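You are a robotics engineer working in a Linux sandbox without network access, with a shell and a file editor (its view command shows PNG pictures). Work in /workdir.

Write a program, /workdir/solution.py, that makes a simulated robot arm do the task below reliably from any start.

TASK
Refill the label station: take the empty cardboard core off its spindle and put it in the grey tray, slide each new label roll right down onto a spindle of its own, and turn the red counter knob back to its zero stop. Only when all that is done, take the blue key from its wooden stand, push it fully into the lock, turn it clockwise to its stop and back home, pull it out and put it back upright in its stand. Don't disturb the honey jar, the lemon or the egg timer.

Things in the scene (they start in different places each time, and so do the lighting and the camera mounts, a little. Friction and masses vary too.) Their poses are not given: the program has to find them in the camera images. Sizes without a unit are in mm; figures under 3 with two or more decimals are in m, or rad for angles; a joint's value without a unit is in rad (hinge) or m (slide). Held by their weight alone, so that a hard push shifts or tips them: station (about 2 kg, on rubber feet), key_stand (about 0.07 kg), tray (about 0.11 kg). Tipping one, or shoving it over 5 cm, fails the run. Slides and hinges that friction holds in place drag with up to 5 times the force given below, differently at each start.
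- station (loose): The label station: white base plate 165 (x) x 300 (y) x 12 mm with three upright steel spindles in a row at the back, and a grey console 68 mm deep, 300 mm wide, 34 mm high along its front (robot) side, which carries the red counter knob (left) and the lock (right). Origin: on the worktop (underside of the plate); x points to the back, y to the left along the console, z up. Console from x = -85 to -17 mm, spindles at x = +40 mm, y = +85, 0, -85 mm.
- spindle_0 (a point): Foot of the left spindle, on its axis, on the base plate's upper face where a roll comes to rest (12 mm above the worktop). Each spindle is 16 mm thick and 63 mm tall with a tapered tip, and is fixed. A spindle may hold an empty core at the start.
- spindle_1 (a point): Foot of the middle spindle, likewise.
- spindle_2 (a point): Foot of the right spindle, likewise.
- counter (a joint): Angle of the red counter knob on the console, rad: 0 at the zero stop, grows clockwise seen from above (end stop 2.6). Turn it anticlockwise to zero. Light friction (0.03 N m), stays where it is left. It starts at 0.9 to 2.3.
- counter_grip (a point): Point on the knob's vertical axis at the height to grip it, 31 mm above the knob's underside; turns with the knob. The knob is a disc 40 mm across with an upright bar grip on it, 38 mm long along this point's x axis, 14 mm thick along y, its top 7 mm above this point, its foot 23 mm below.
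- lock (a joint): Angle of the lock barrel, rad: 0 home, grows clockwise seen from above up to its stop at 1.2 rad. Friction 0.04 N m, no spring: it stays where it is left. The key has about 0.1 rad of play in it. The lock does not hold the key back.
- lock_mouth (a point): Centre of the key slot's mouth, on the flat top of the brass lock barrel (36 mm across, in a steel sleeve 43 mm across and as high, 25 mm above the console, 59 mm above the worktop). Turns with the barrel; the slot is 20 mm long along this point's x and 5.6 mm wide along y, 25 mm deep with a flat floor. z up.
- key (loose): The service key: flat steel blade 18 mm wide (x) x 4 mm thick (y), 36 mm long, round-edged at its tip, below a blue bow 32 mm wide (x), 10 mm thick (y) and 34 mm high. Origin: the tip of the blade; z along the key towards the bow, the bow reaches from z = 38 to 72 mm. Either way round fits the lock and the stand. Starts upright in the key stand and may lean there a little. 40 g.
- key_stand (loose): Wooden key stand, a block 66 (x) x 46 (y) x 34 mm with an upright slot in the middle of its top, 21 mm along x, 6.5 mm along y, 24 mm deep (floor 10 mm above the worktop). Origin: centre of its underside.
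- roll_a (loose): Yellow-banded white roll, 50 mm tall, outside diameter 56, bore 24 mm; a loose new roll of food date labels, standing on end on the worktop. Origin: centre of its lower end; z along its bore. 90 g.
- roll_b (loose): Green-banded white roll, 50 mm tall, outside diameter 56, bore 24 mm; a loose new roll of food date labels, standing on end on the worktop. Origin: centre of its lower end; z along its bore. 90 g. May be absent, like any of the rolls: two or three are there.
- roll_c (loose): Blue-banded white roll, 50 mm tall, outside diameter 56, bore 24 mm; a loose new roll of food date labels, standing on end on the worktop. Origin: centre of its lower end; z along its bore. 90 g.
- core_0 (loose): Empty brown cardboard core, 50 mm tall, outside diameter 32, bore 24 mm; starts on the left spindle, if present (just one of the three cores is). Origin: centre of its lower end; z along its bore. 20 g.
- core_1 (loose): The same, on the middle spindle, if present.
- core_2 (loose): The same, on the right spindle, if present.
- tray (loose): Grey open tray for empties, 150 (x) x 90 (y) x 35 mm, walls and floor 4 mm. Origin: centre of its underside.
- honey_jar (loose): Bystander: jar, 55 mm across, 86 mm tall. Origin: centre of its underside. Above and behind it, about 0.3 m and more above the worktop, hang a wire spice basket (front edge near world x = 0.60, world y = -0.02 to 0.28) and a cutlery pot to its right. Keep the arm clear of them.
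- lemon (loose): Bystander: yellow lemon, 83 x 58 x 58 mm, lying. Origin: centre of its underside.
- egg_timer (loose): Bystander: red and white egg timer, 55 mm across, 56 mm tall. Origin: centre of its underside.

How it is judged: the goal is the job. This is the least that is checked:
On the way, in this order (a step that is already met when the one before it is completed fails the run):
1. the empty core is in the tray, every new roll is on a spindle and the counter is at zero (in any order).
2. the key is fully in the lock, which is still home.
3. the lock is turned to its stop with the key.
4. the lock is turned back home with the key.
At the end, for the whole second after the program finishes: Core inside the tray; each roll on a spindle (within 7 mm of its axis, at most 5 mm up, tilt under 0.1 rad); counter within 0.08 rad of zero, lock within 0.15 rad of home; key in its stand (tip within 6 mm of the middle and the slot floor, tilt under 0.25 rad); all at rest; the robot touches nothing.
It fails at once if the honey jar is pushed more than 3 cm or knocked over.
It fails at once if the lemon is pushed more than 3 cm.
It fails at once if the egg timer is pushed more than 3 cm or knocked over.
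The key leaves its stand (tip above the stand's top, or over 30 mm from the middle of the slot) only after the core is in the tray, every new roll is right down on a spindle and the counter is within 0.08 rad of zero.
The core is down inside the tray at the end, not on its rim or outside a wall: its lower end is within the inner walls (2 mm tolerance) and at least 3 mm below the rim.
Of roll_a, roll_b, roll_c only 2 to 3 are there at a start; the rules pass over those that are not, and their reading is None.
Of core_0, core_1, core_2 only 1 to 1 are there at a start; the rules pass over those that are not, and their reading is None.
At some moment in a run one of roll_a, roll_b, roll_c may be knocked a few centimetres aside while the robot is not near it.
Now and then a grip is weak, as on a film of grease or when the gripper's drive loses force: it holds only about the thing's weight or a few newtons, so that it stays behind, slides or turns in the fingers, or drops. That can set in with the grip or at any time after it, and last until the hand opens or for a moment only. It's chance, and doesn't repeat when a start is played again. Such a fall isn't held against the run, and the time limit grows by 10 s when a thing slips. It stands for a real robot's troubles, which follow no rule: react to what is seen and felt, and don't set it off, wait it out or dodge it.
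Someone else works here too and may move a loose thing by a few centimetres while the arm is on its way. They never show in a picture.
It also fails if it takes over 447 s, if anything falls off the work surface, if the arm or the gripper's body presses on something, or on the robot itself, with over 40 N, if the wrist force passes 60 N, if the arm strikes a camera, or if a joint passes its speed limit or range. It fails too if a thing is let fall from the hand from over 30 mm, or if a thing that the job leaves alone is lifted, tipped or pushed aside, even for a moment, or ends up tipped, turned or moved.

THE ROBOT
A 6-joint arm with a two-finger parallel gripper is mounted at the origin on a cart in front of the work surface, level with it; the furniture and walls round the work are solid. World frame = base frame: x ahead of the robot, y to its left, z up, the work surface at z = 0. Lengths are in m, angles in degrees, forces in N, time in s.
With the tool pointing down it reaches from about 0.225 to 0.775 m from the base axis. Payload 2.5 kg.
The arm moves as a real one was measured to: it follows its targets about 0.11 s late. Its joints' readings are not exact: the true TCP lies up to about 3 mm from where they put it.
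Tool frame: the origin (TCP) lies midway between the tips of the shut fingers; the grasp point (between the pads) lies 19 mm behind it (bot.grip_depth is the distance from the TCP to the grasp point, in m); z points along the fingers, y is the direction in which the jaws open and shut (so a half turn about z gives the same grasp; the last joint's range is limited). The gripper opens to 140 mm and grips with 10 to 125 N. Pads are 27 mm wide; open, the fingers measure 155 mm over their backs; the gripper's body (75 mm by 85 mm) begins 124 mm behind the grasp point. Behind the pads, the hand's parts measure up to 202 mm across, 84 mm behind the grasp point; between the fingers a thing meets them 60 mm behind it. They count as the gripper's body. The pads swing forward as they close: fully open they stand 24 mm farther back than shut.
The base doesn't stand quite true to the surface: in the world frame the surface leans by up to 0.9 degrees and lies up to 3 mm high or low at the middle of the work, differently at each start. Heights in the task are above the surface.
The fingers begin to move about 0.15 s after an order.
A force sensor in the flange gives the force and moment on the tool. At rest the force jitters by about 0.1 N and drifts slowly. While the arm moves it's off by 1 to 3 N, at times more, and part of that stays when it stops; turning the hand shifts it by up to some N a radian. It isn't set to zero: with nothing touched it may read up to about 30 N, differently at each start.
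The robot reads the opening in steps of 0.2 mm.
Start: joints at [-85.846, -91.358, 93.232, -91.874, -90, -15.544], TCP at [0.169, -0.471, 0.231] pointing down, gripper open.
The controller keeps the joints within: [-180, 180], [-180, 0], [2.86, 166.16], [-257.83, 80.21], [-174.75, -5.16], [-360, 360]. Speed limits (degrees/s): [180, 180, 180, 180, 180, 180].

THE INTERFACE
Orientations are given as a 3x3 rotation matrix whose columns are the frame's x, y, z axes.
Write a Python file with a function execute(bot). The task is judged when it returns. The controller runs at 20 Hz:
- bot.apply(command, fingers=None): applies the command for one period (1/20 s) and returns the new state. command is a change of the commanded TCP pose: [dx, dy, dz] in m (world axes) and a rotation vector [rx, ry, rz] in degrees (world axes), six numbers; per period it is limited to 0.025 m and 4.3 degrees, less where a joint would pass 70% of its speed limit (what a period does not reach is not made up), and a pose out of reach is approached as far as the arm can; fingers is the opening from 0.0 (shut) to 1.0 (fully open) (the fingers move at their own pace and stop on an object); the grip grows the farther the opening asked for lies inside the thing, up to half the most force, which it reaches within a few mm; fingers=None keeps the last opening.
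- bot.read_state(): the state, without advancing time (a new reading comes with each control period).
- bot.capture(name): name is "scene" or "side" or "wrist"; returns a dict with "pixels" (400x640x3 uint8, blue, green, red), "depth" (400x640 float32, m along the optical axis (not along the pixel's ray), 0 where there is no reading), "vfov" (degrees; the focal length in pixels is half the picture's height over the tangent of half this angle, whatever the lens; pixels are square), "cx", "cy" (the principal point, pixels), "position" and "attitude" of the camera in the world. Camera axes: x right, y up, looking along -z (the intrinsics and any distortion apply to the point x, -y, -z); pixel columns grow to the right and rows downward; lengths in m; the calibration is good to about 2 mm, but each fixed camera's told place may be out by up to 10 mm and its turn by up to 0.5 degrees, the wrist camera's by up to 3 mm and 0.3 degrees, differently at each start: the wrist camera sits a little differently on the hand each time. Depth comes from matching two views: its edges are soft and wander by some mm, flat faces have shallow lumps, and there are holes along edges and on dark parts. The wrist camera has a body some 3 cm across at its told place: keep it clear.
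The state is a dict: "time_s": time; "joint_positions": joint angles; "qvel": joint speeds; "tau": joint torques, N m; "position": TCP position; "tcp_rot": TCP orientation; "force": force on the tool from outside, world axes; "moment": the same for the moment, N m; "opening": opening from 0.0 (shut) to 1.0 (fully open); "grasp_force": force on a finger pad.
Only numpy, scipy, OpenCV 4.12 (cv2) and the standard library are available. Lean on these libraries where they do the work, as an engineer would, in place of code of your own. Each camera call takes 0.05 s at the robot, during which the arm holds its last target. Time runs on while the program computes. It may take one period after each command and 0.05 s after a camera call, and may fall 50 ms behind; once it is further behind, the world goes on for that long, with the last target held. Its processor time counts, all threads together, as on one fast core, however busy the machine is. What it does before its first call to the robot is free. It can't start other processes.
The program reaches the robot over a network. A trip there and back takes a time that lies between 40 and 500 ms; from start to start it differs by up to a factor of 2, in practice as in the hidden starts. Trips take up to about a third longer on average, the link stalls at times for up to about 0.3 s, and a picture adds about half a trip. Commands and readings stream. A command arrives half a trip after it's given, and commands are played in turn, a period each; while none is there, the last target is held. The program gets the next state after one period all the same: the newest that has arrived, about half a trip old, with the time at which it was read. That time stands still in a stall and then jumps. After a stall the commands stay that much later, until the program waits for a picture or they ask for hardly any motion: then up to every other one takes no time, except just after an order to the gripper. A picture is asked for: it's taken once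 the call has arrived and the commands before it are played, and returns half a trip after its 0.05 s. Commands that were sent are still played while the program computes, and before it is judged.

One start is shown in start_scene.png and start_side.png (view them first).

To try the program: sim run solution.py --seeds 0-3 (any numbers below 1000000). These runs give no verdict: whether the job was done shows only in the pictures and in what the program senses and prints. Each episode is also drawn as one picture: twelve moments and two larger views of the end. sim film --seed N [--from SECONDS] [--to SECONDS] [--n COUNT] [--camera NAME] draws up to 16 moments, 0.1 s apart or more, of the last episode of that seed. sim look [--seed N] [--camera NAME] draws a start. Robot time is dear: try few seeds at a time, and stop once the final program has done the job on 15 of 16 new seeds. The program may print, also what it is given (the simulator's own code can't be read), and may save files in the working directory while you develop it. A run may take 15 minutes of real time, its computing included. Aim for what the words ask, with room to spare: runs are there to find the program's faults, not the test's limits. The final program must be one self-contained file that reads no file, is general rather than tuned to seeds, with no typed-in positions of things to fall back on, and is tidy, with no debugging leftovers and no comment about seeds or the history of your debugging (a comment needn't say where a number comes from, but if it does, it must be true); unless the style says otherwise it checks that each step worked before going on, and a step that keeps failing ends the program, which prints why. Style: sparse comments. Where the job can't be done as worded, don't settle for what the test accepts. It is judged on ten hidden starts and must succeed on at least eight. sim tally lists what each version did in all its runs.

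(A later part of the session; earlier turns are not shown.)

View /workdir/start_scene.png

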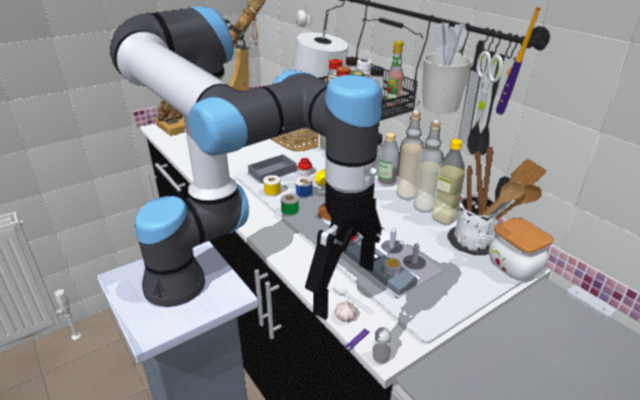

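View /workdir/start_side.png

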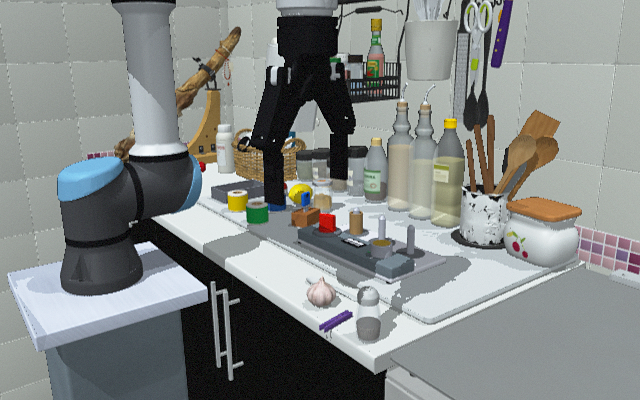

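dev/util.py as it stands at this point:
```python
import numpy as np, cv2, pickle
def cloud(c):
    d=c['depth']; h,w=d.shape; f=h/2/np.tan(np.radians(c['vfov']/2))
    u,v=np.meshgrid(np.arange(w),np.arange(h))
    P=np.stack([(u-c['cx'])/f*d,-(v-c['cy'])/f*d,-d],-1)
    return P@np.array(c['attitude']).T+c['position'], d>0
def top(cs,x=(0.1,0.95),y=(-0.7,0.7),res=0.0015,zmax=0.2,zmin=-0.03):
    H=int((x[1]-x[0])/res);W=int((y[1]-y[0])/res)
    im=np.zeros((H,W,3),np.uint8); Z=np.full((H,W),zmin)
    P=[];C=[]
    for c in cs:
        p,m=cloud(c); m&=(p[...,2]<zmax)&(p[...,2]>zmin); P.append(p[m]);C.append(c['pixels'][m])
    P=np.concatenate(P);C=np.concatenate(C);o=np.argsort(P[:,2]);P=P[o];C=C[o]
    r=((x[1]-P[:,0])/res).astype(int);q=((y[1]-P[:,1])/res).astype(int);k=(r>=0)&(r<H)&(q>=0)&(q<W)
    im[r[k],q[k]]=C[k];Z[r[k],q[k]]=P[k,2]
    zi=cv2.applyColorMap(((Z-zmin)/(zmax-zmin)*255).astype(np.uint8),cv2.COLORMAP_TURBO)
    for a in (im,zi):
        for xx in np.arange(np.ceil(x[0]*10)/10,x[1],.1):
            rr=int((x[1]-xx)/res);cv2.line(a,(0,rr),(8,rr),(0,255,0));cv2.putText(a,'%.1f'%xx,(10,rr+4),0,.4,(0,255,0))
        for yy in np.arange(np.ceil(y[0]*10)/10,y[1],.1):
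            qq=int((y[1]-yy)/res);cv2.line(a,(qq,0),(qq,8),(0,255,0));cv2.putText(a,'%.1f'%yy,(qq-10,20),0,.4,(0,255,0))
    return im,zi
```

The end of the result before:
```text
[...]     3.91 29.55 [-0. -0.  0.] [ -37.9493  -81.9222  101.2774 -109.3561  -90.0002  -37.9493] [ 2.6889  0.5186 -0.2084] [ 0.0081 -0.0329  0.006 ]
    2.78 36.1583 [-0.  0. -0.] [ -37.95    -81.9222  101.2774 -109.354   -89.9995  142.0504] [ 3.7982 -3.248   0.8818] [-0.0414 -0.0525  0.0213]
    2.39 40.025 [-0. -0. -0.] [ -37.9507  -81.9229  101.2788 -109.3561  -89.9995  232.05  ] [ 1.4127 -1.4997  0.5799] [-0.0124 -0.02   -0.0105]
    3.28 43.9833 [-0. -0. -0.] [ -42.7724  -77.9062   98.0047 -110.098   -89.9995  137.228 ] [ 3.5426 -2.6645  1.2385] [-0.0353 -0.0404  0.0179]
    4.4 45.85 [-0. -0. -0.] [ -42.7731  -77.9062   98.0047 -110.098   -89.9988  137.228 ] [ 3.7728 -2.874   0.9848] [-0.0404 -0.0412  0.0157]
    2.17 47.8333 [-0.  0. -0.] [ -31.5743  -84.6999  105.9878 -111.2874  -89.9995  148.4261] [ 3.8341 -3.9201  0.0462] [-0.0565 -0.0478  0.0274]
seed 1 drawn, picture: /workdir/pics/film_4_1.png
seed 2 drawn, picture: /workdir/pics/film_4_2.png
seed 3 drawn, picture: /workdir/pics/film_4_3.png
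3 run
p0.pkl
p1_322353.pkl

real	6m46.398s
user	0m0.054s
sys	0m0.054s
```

```bash
cd /workdir; python3 -c "
import sys;sys.path.insert(0,'dev')
from util import *
S,L=pickle.load(open('data/p1_322353.pkl','rb'))
print(S[-1]['state']['time_s'])
np.set_printoptions(precision=5,suppress=True)
for c in S:
  s=c['state'];R=s['tcp_rot']
  if c['name']=='wrist': print(R.T@(c['position']-s['position']), (R.T@c['attitude']).ravel(),c['vfov'],c['cx'],c['cy'])
def dz(c):
  p,m=cloud(c); z=cv2.applyColorMap((np.clip((p[...,2]+.02)/.12,0,1)*255).astype(np.uint8),cv2.COLORMAP_TURBO); z[~m]=0; return np.hstack([c['pixels'],z])
cv2.imwrite('pics/a.png',np.vstack([dz(S[i]) for i in (0,2,3)]))
cv2.imwrite('pics/b.png',np.vstack([dz(S[i]) for i in (6,7,8)]))
cv2.imwrite('pics/c.png',np.vstack([dz(S[i]) for i in (12,15,16)]))
"
```

View /workdir/pics/a.png

View /workdir/pics/b.png

View /workdir/pics/c.png

```text
47.8333
[ 0.08514  0.00811 -0.22362] [-0.00061  0.96809  0.25061  1.       0.00066 -0.0001  -0.00026  0.25061
 -0.96809] 49.66082756180663 322.35350379712116 197.40882995385954
[ 0.08514  0.00811 -0.22362] [-0.00061  0.96809  0.2506   1.       0.00065 -0.00009 -0.00025  0.2506
 -0.96809] 49.66082756180663 322.35350379712116 197.40882995385954
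[ 0.08514  0.00811 -0.22362] [-0.00062  0.96809  0.2506   1.       0.00067 -0.00011 -0.00028  0.2506
 -0.96809] 49.66082756180663 322.35350379712116 197.40882995385954
[ 0.08514  0.00811 -0.22362] [-0.00061  0.96809  0.25061  1.       0.00066 -0.00011 -0.00027  0.25061
 -0.96809] 49.66082756180663 322.35350379712116 197.40882995385954
[ 0.08514  0.0081  -0.22362] [-0.00062  0.96809  0.25061  1.       0.00067 -0.00011 -0.00027  0.25061
 -0.96809] 49.66082756180663 322.35350379712116 197.40882995385954
[ 0.08514  0.00811 -0.22362] [-0.00061  0.96809  0.2506   1.       0.00066 -0.00011 -0.00027  0.2506
 -0.96809] 49.66082756180663 322.35350379712116 197.40882995385954
[ 0.08514  0.00811 -0.22363] [-0.00059  0.96809  0.25062  1.       0.00064 -0.00011 -0.00027  0.25062
 -0.96809] 49.66082756180663 322.35350379712116 197.40882995385954
[ 0.08514  0.0081  -0.22362] [-0.00059  0.96809  0.2506   1.       0.00064 -0.00011 -0.00026  0.2506
 -0.96809] 49.66082756180663 322.35350379712116 197.40882995385954
[ 0.08514  0.00811 -0.22362] [-0.0006   0.96809  0.25061  1.       0.00065 -0.00011 -0.00027  0.25061
 -0.96809] 49.66082756180663 322.35350379712116 197.40882995385954
[ 0.08514  0.00811 -0.22362] [-0.00061  0.96808  0.25062  1.       0.00066 -0.00011 -0.00027  0.25062
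 -0.96808] 49.66082756180663 322.35350379712116 197.40882995385954
[ 0.08514  0.0081  -0.22362] [-0.0006   0.96808  0.25062  1.       0.00065 -0.0001  -0.00026  0.25062
 -0.96808] 49.66082756180663 322.35350379712116 197.40882995385954
[ 0.08515  0.00811 -0.22362] [-0.0006   0.96809  0.25062  1.       0.00064 -0.00011 -0.00027  0.25062
 -0.96809] 49.66082756180663 322.35350379712116 197.40882995385954
[ 0.08514  0.00811 -0.22362] [-0.0006   0.96809  0.25061  1.       0.00065 -0.00011 -0.00027  0.25061
 -0.96809] 49.66082756180663 322.35350379712116 197.40882995385954
[ 0.08514  0.00811 -0.22362] [-0.00059  0.96809  0.2506   1.       0.00063 -0.0001  -0.00026  0.2506
 -0.96809] 49.66082756180663 322.35350379712116 197.40882995385954
[ 0.08514  0.0081  -0.22362] [-0.0006   0.96809  0.25062  1.       0.00065 -0.00011 -0.00027  0.25062
 -0.96809] 49.66082756180663 322.35350379712116 197.40882995385954
```

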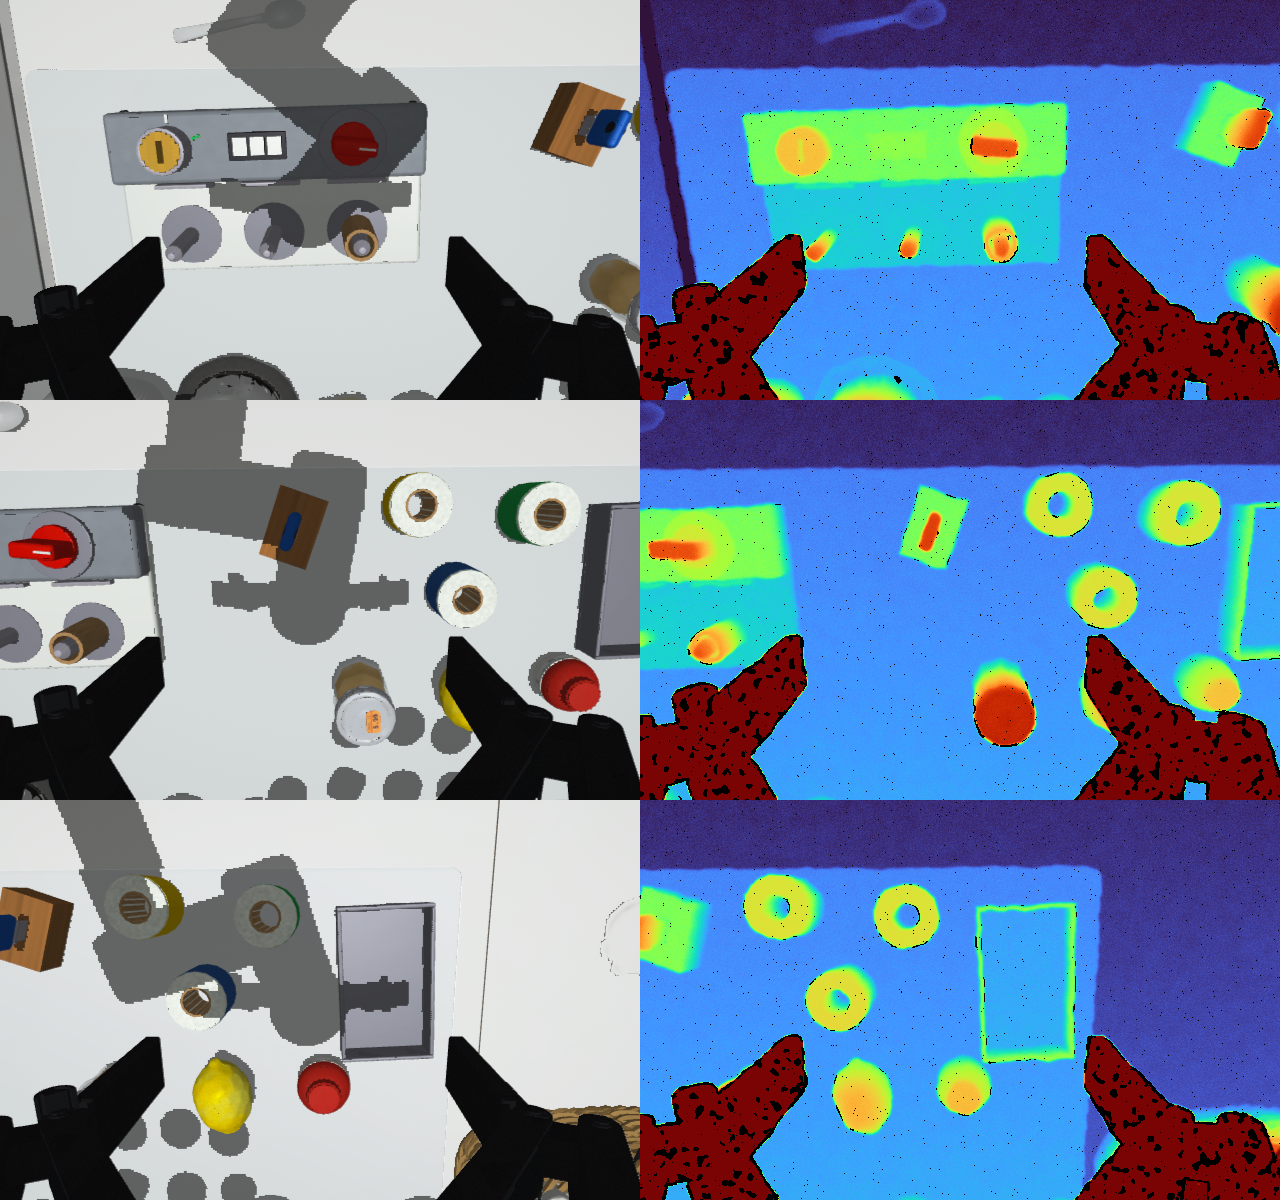

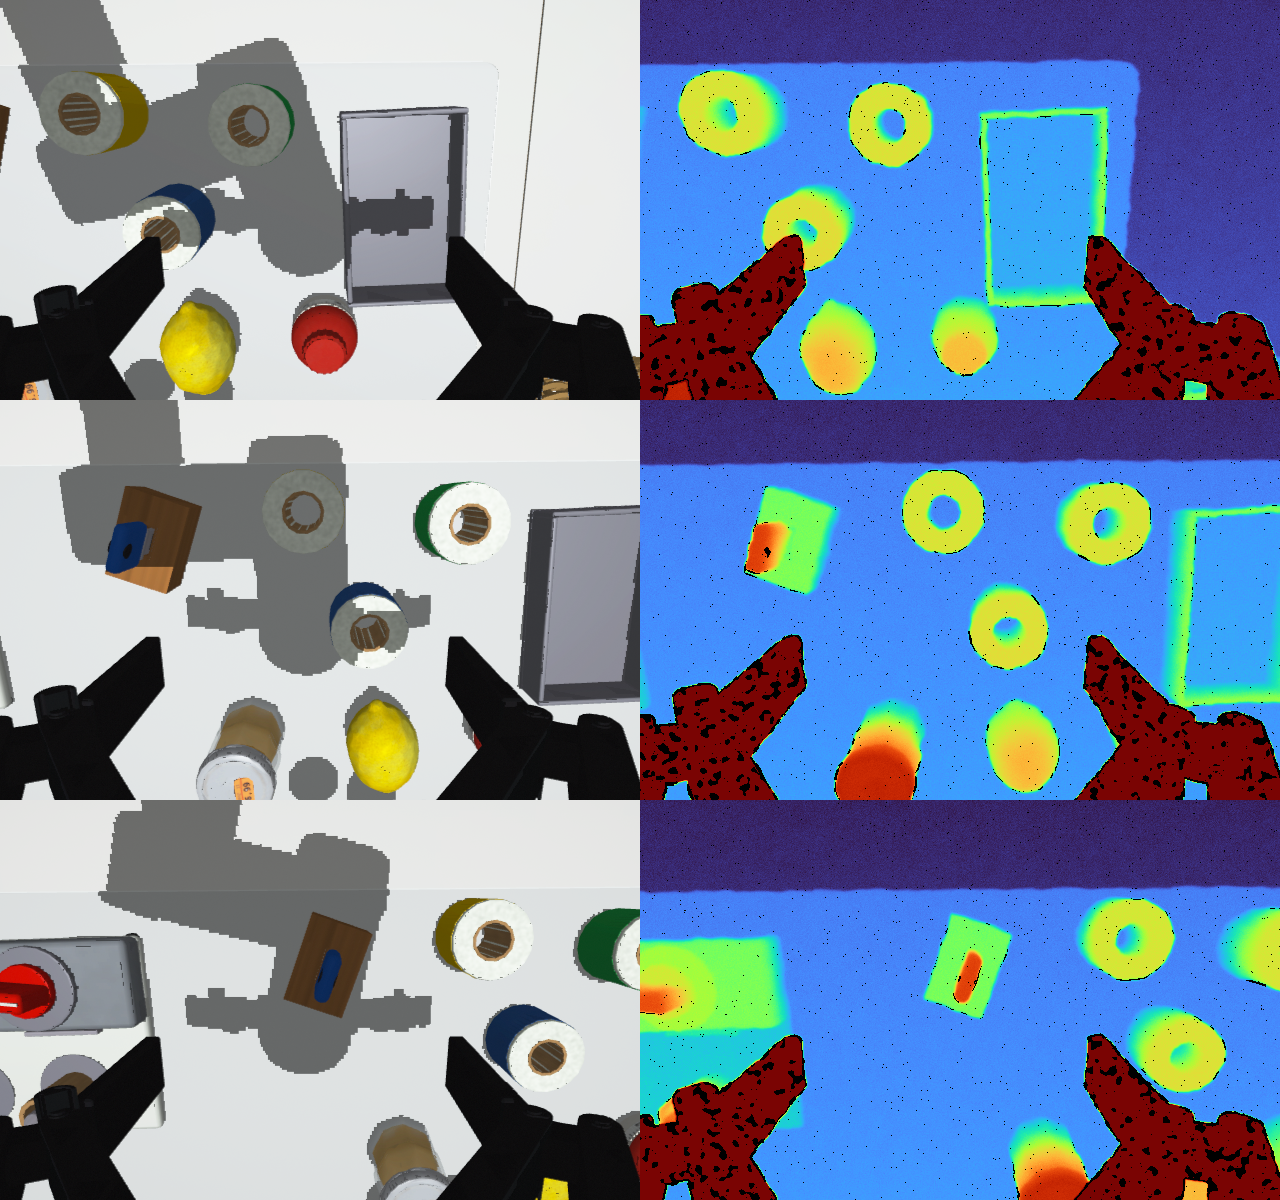

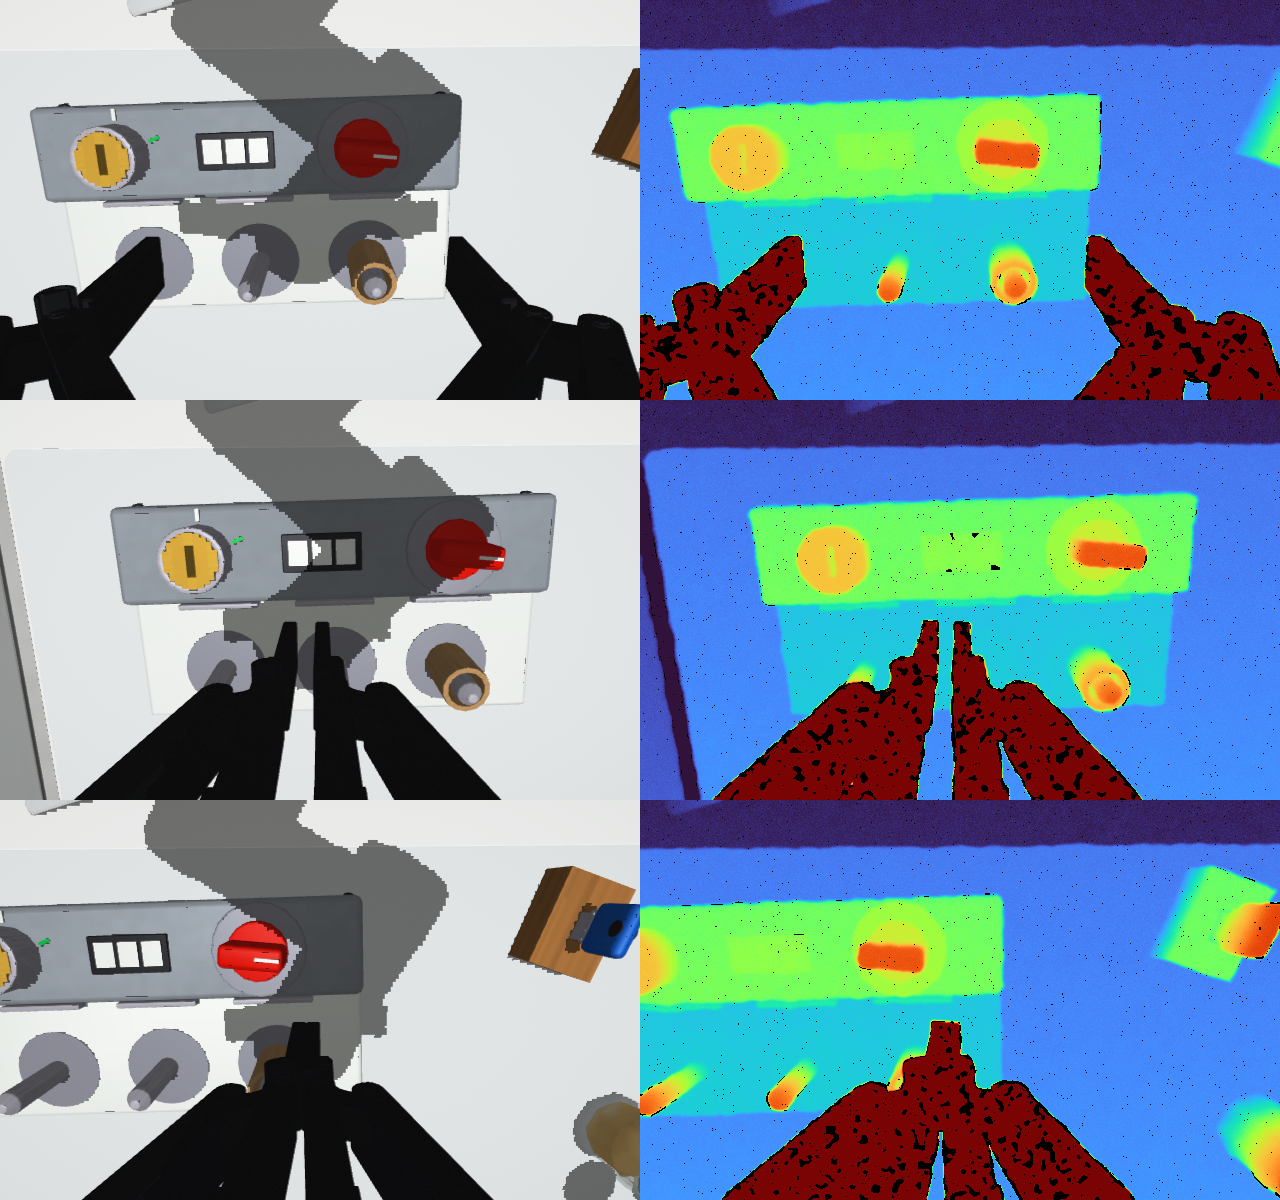

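```bash
cd /workdir; cp data/p1_322353.pkl data/s3.pkl; cat > dev/an1.py <<'E'
import sys;sys.path.insert(0,'dev')
from util import *
S,L=pickle.load(open('data/s3.pkl','rb'))
np.set_printoptions(precision=4,suppress=True,linewidth=200)
ims=[];res=[]
for i,c in enumerate(S):
    if c['name']!='wrist': continue
    p,m=cloud(c); k=m&(abs(p[...,2])<.012)&(p[...,0]>.40)&(p[...,0]<.7)&(abs(p[...,1])<.43)
    for t in (.006,.003,.002,.002):
        q=p[k];A=np.c_[q[:,0]-.5,q[:,1],np.ones(len(q))];w=np.linalg.lstsq(A,q[:,2],rcond=None)[0]
        h=p[...,2]-((p[...,0]-.5)*w[0]+p[...,1]*w[1]+w[2]);k=m&(abs(h)<t)
    hsv=cv2.cvtColor(c['pixels'],cv2.COLOR_BGR2HSV)
    b=(hsv[...,0]>12)&(hsv[...,0]<28)&(hsv[...,1]>120)&(abs(h-.059)<.004)&(p[...,1]<-.25)&(p[...,0]<.52)&m
    out=''
    if b.sum()>300:
        hull=cv2.convexHull(np.argwhere(b)[:,::-1].astype(np.int32));mm=np.zeros(b.shape,np.uint8);cv2.fillConvexPoly(mm,hull,1)
        mm=(mm>0)&m; out=(p[mm].mean(0)*1000,np.median(h[b])*1000)
        y,x=np.argwhere(mm).mean(0).astype(int)
        if 45<x<595 and y>45: ims.append(cv2.resize(c['pixels'][y-45:y+45,x-45:x+45],None,fx=4,fy=4,interpolation=0))
    print(i,c['cmd'],np.degrees(w[:2]),w[2]*1000,h[k].std()*1000,out)
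    z=cv2.applyColorMap((np.clip((h+.002)/.004,0,1)*255).astype(np.uint8),cv2.COLORMAP_TURBO);res.append(z)
while len(ims)%4: ims.append(ims[0]*0)
cv2.imwrite('pics/a.png',np.vstack([np.hstack(ims[i:i+4]) for i in range(0,len(ims),4)]))
cv2.imwrite('pics/b.png',np.vstack([np.hstack(res[i:i+2]) for i in (0,5,8)]))
cv2.imwrite('pics/c.png',np.vstack([np.hstack([cv2.resize(S[i]['pixels'][y:y+140,x:x+160],None,fx=4,fy=4,interpolation=0) for i,x,y in r]) for r in ([(15,225,200),(16,225,200)],[(8,250,90),(16,480,50)])]))
E
python3 dev/an1.py
```

View /workdir/pics/a.png

View /workdir/pics/b.png

View /workdir/pics/c.png

```text
0 (array([ 0.49, -0.22,  0.21]), -180.0) [ 0.9674 -0.0131] 0.02513567520728863 0.8072469442820184 (array([ 460.6679, -354.499 ,   57.9112]), np.float64(59.15464882765419))
1 (array([ 0.49, -0.22,  0.21]), -180.0) [ 0.964 -0.016] 0.015742717278283747 0.811906152831383 (array([ 460.6564, -354.4628,   57.9336]), np.float64(59.15754161501363))
2 (array([0.49, 0.05, 0.21]), -180.0) [1.0167 0.02  ] 1.2277017549239495 0.8039196779504778 
3 (array([0.49, 0.3 , 0.21]), -180.0) [1.0489 0.0833] 2.0117731517638475 0.8053005436120714 
6 (array([0.49, 0.3 , 0.12]), -180.0) [1.0487 0.0979] 1.653121906955086 0.7423832412913244 
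7 (array([0.49, 0.15, 0.12]), -180.0) [1.0405 0.0839] 1.2536841786242472 0.7497061727525232 
8 (array([0.47, 0.02, 0.12]), -180.0) [1.0072 0.007 ] 0.8343627037124292 0.7317595408209732 
9 (array([0.47, 0.02, 0.12]), -90.0) [1.0185 0.2335] 0.7321050528490521 0.7363054313255439 
10 (array([ 0.5 , -0.22,  0.11]), -90.0) [0.971  0.2013] 0.4694743564456961 0.7323970701845837 (array([ 462.6042, -347.1099,   55.6752]), np.float64(59.22533197590145))
11 (array([ 0.5 , -0.22,  0.11]), 0.0) [0.722  0.2269] 0.5802908301337458 0.7400066448530549 (array([ 467.2546, -356.3251,   57.5313]), np.float64(59.211505461397934))
12 (array([ 0.5 , -0.22,  0.11]), -180.0) [ 0.9568 -0.0196] -0.3520980351131134 0.725368517294085 (array([ 460.6591, -354.214 ,   57.8778]), np.float64(59.24982712059498))
13 (array([ 0.5 , -0.22,  0.11]), -270.0) [ 0.7311 -0.0246] -0.36157046336704174 0.7471031097867319 (array([ 461.0059, -349.6459,   58.0924]), np.float64(59.14951658792424))
14 (array([ 0.5 , -0.28,  0.1 ]), -180.0) [ 0.9566 -0.0199] -0.6661852382677045 0.7196195375267658 (array([ 460.2971, -354.3509,   57.2886]), np.float64(59.27333852238673))
15 (array([ 0.5 , -0.28,  0.1 ]), -180.0) [ 0.957  -0.0193] -0.6544595603782367 0.721170879814632 (array([ 460.3086, -354.3661,   57.251 ]), np.float64(59.261977138863166))
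16 (array([ 0.5 , -0.15,  0.1 ]), -180.0) [ 0.9799 -0.0173] -0.07493175785961609 0.7194873042835052 
Traceback (most recent call last):
  File "/workdir/dev/an1.py", line 23, in <module>
    cv2.imwrite('pics/a.png',np.vstack([np.hstack(ims[i:i+4]) for i in range(0,len(ims),4)]))
                                        ~~~~~~~~~^^^^^^^^^^^^
ValueError: all the input array dimensions except for the concatenation axis must match exactly, but along dimension 0, the array at index 0 has size 244 and the array at index 1 has size 360
```

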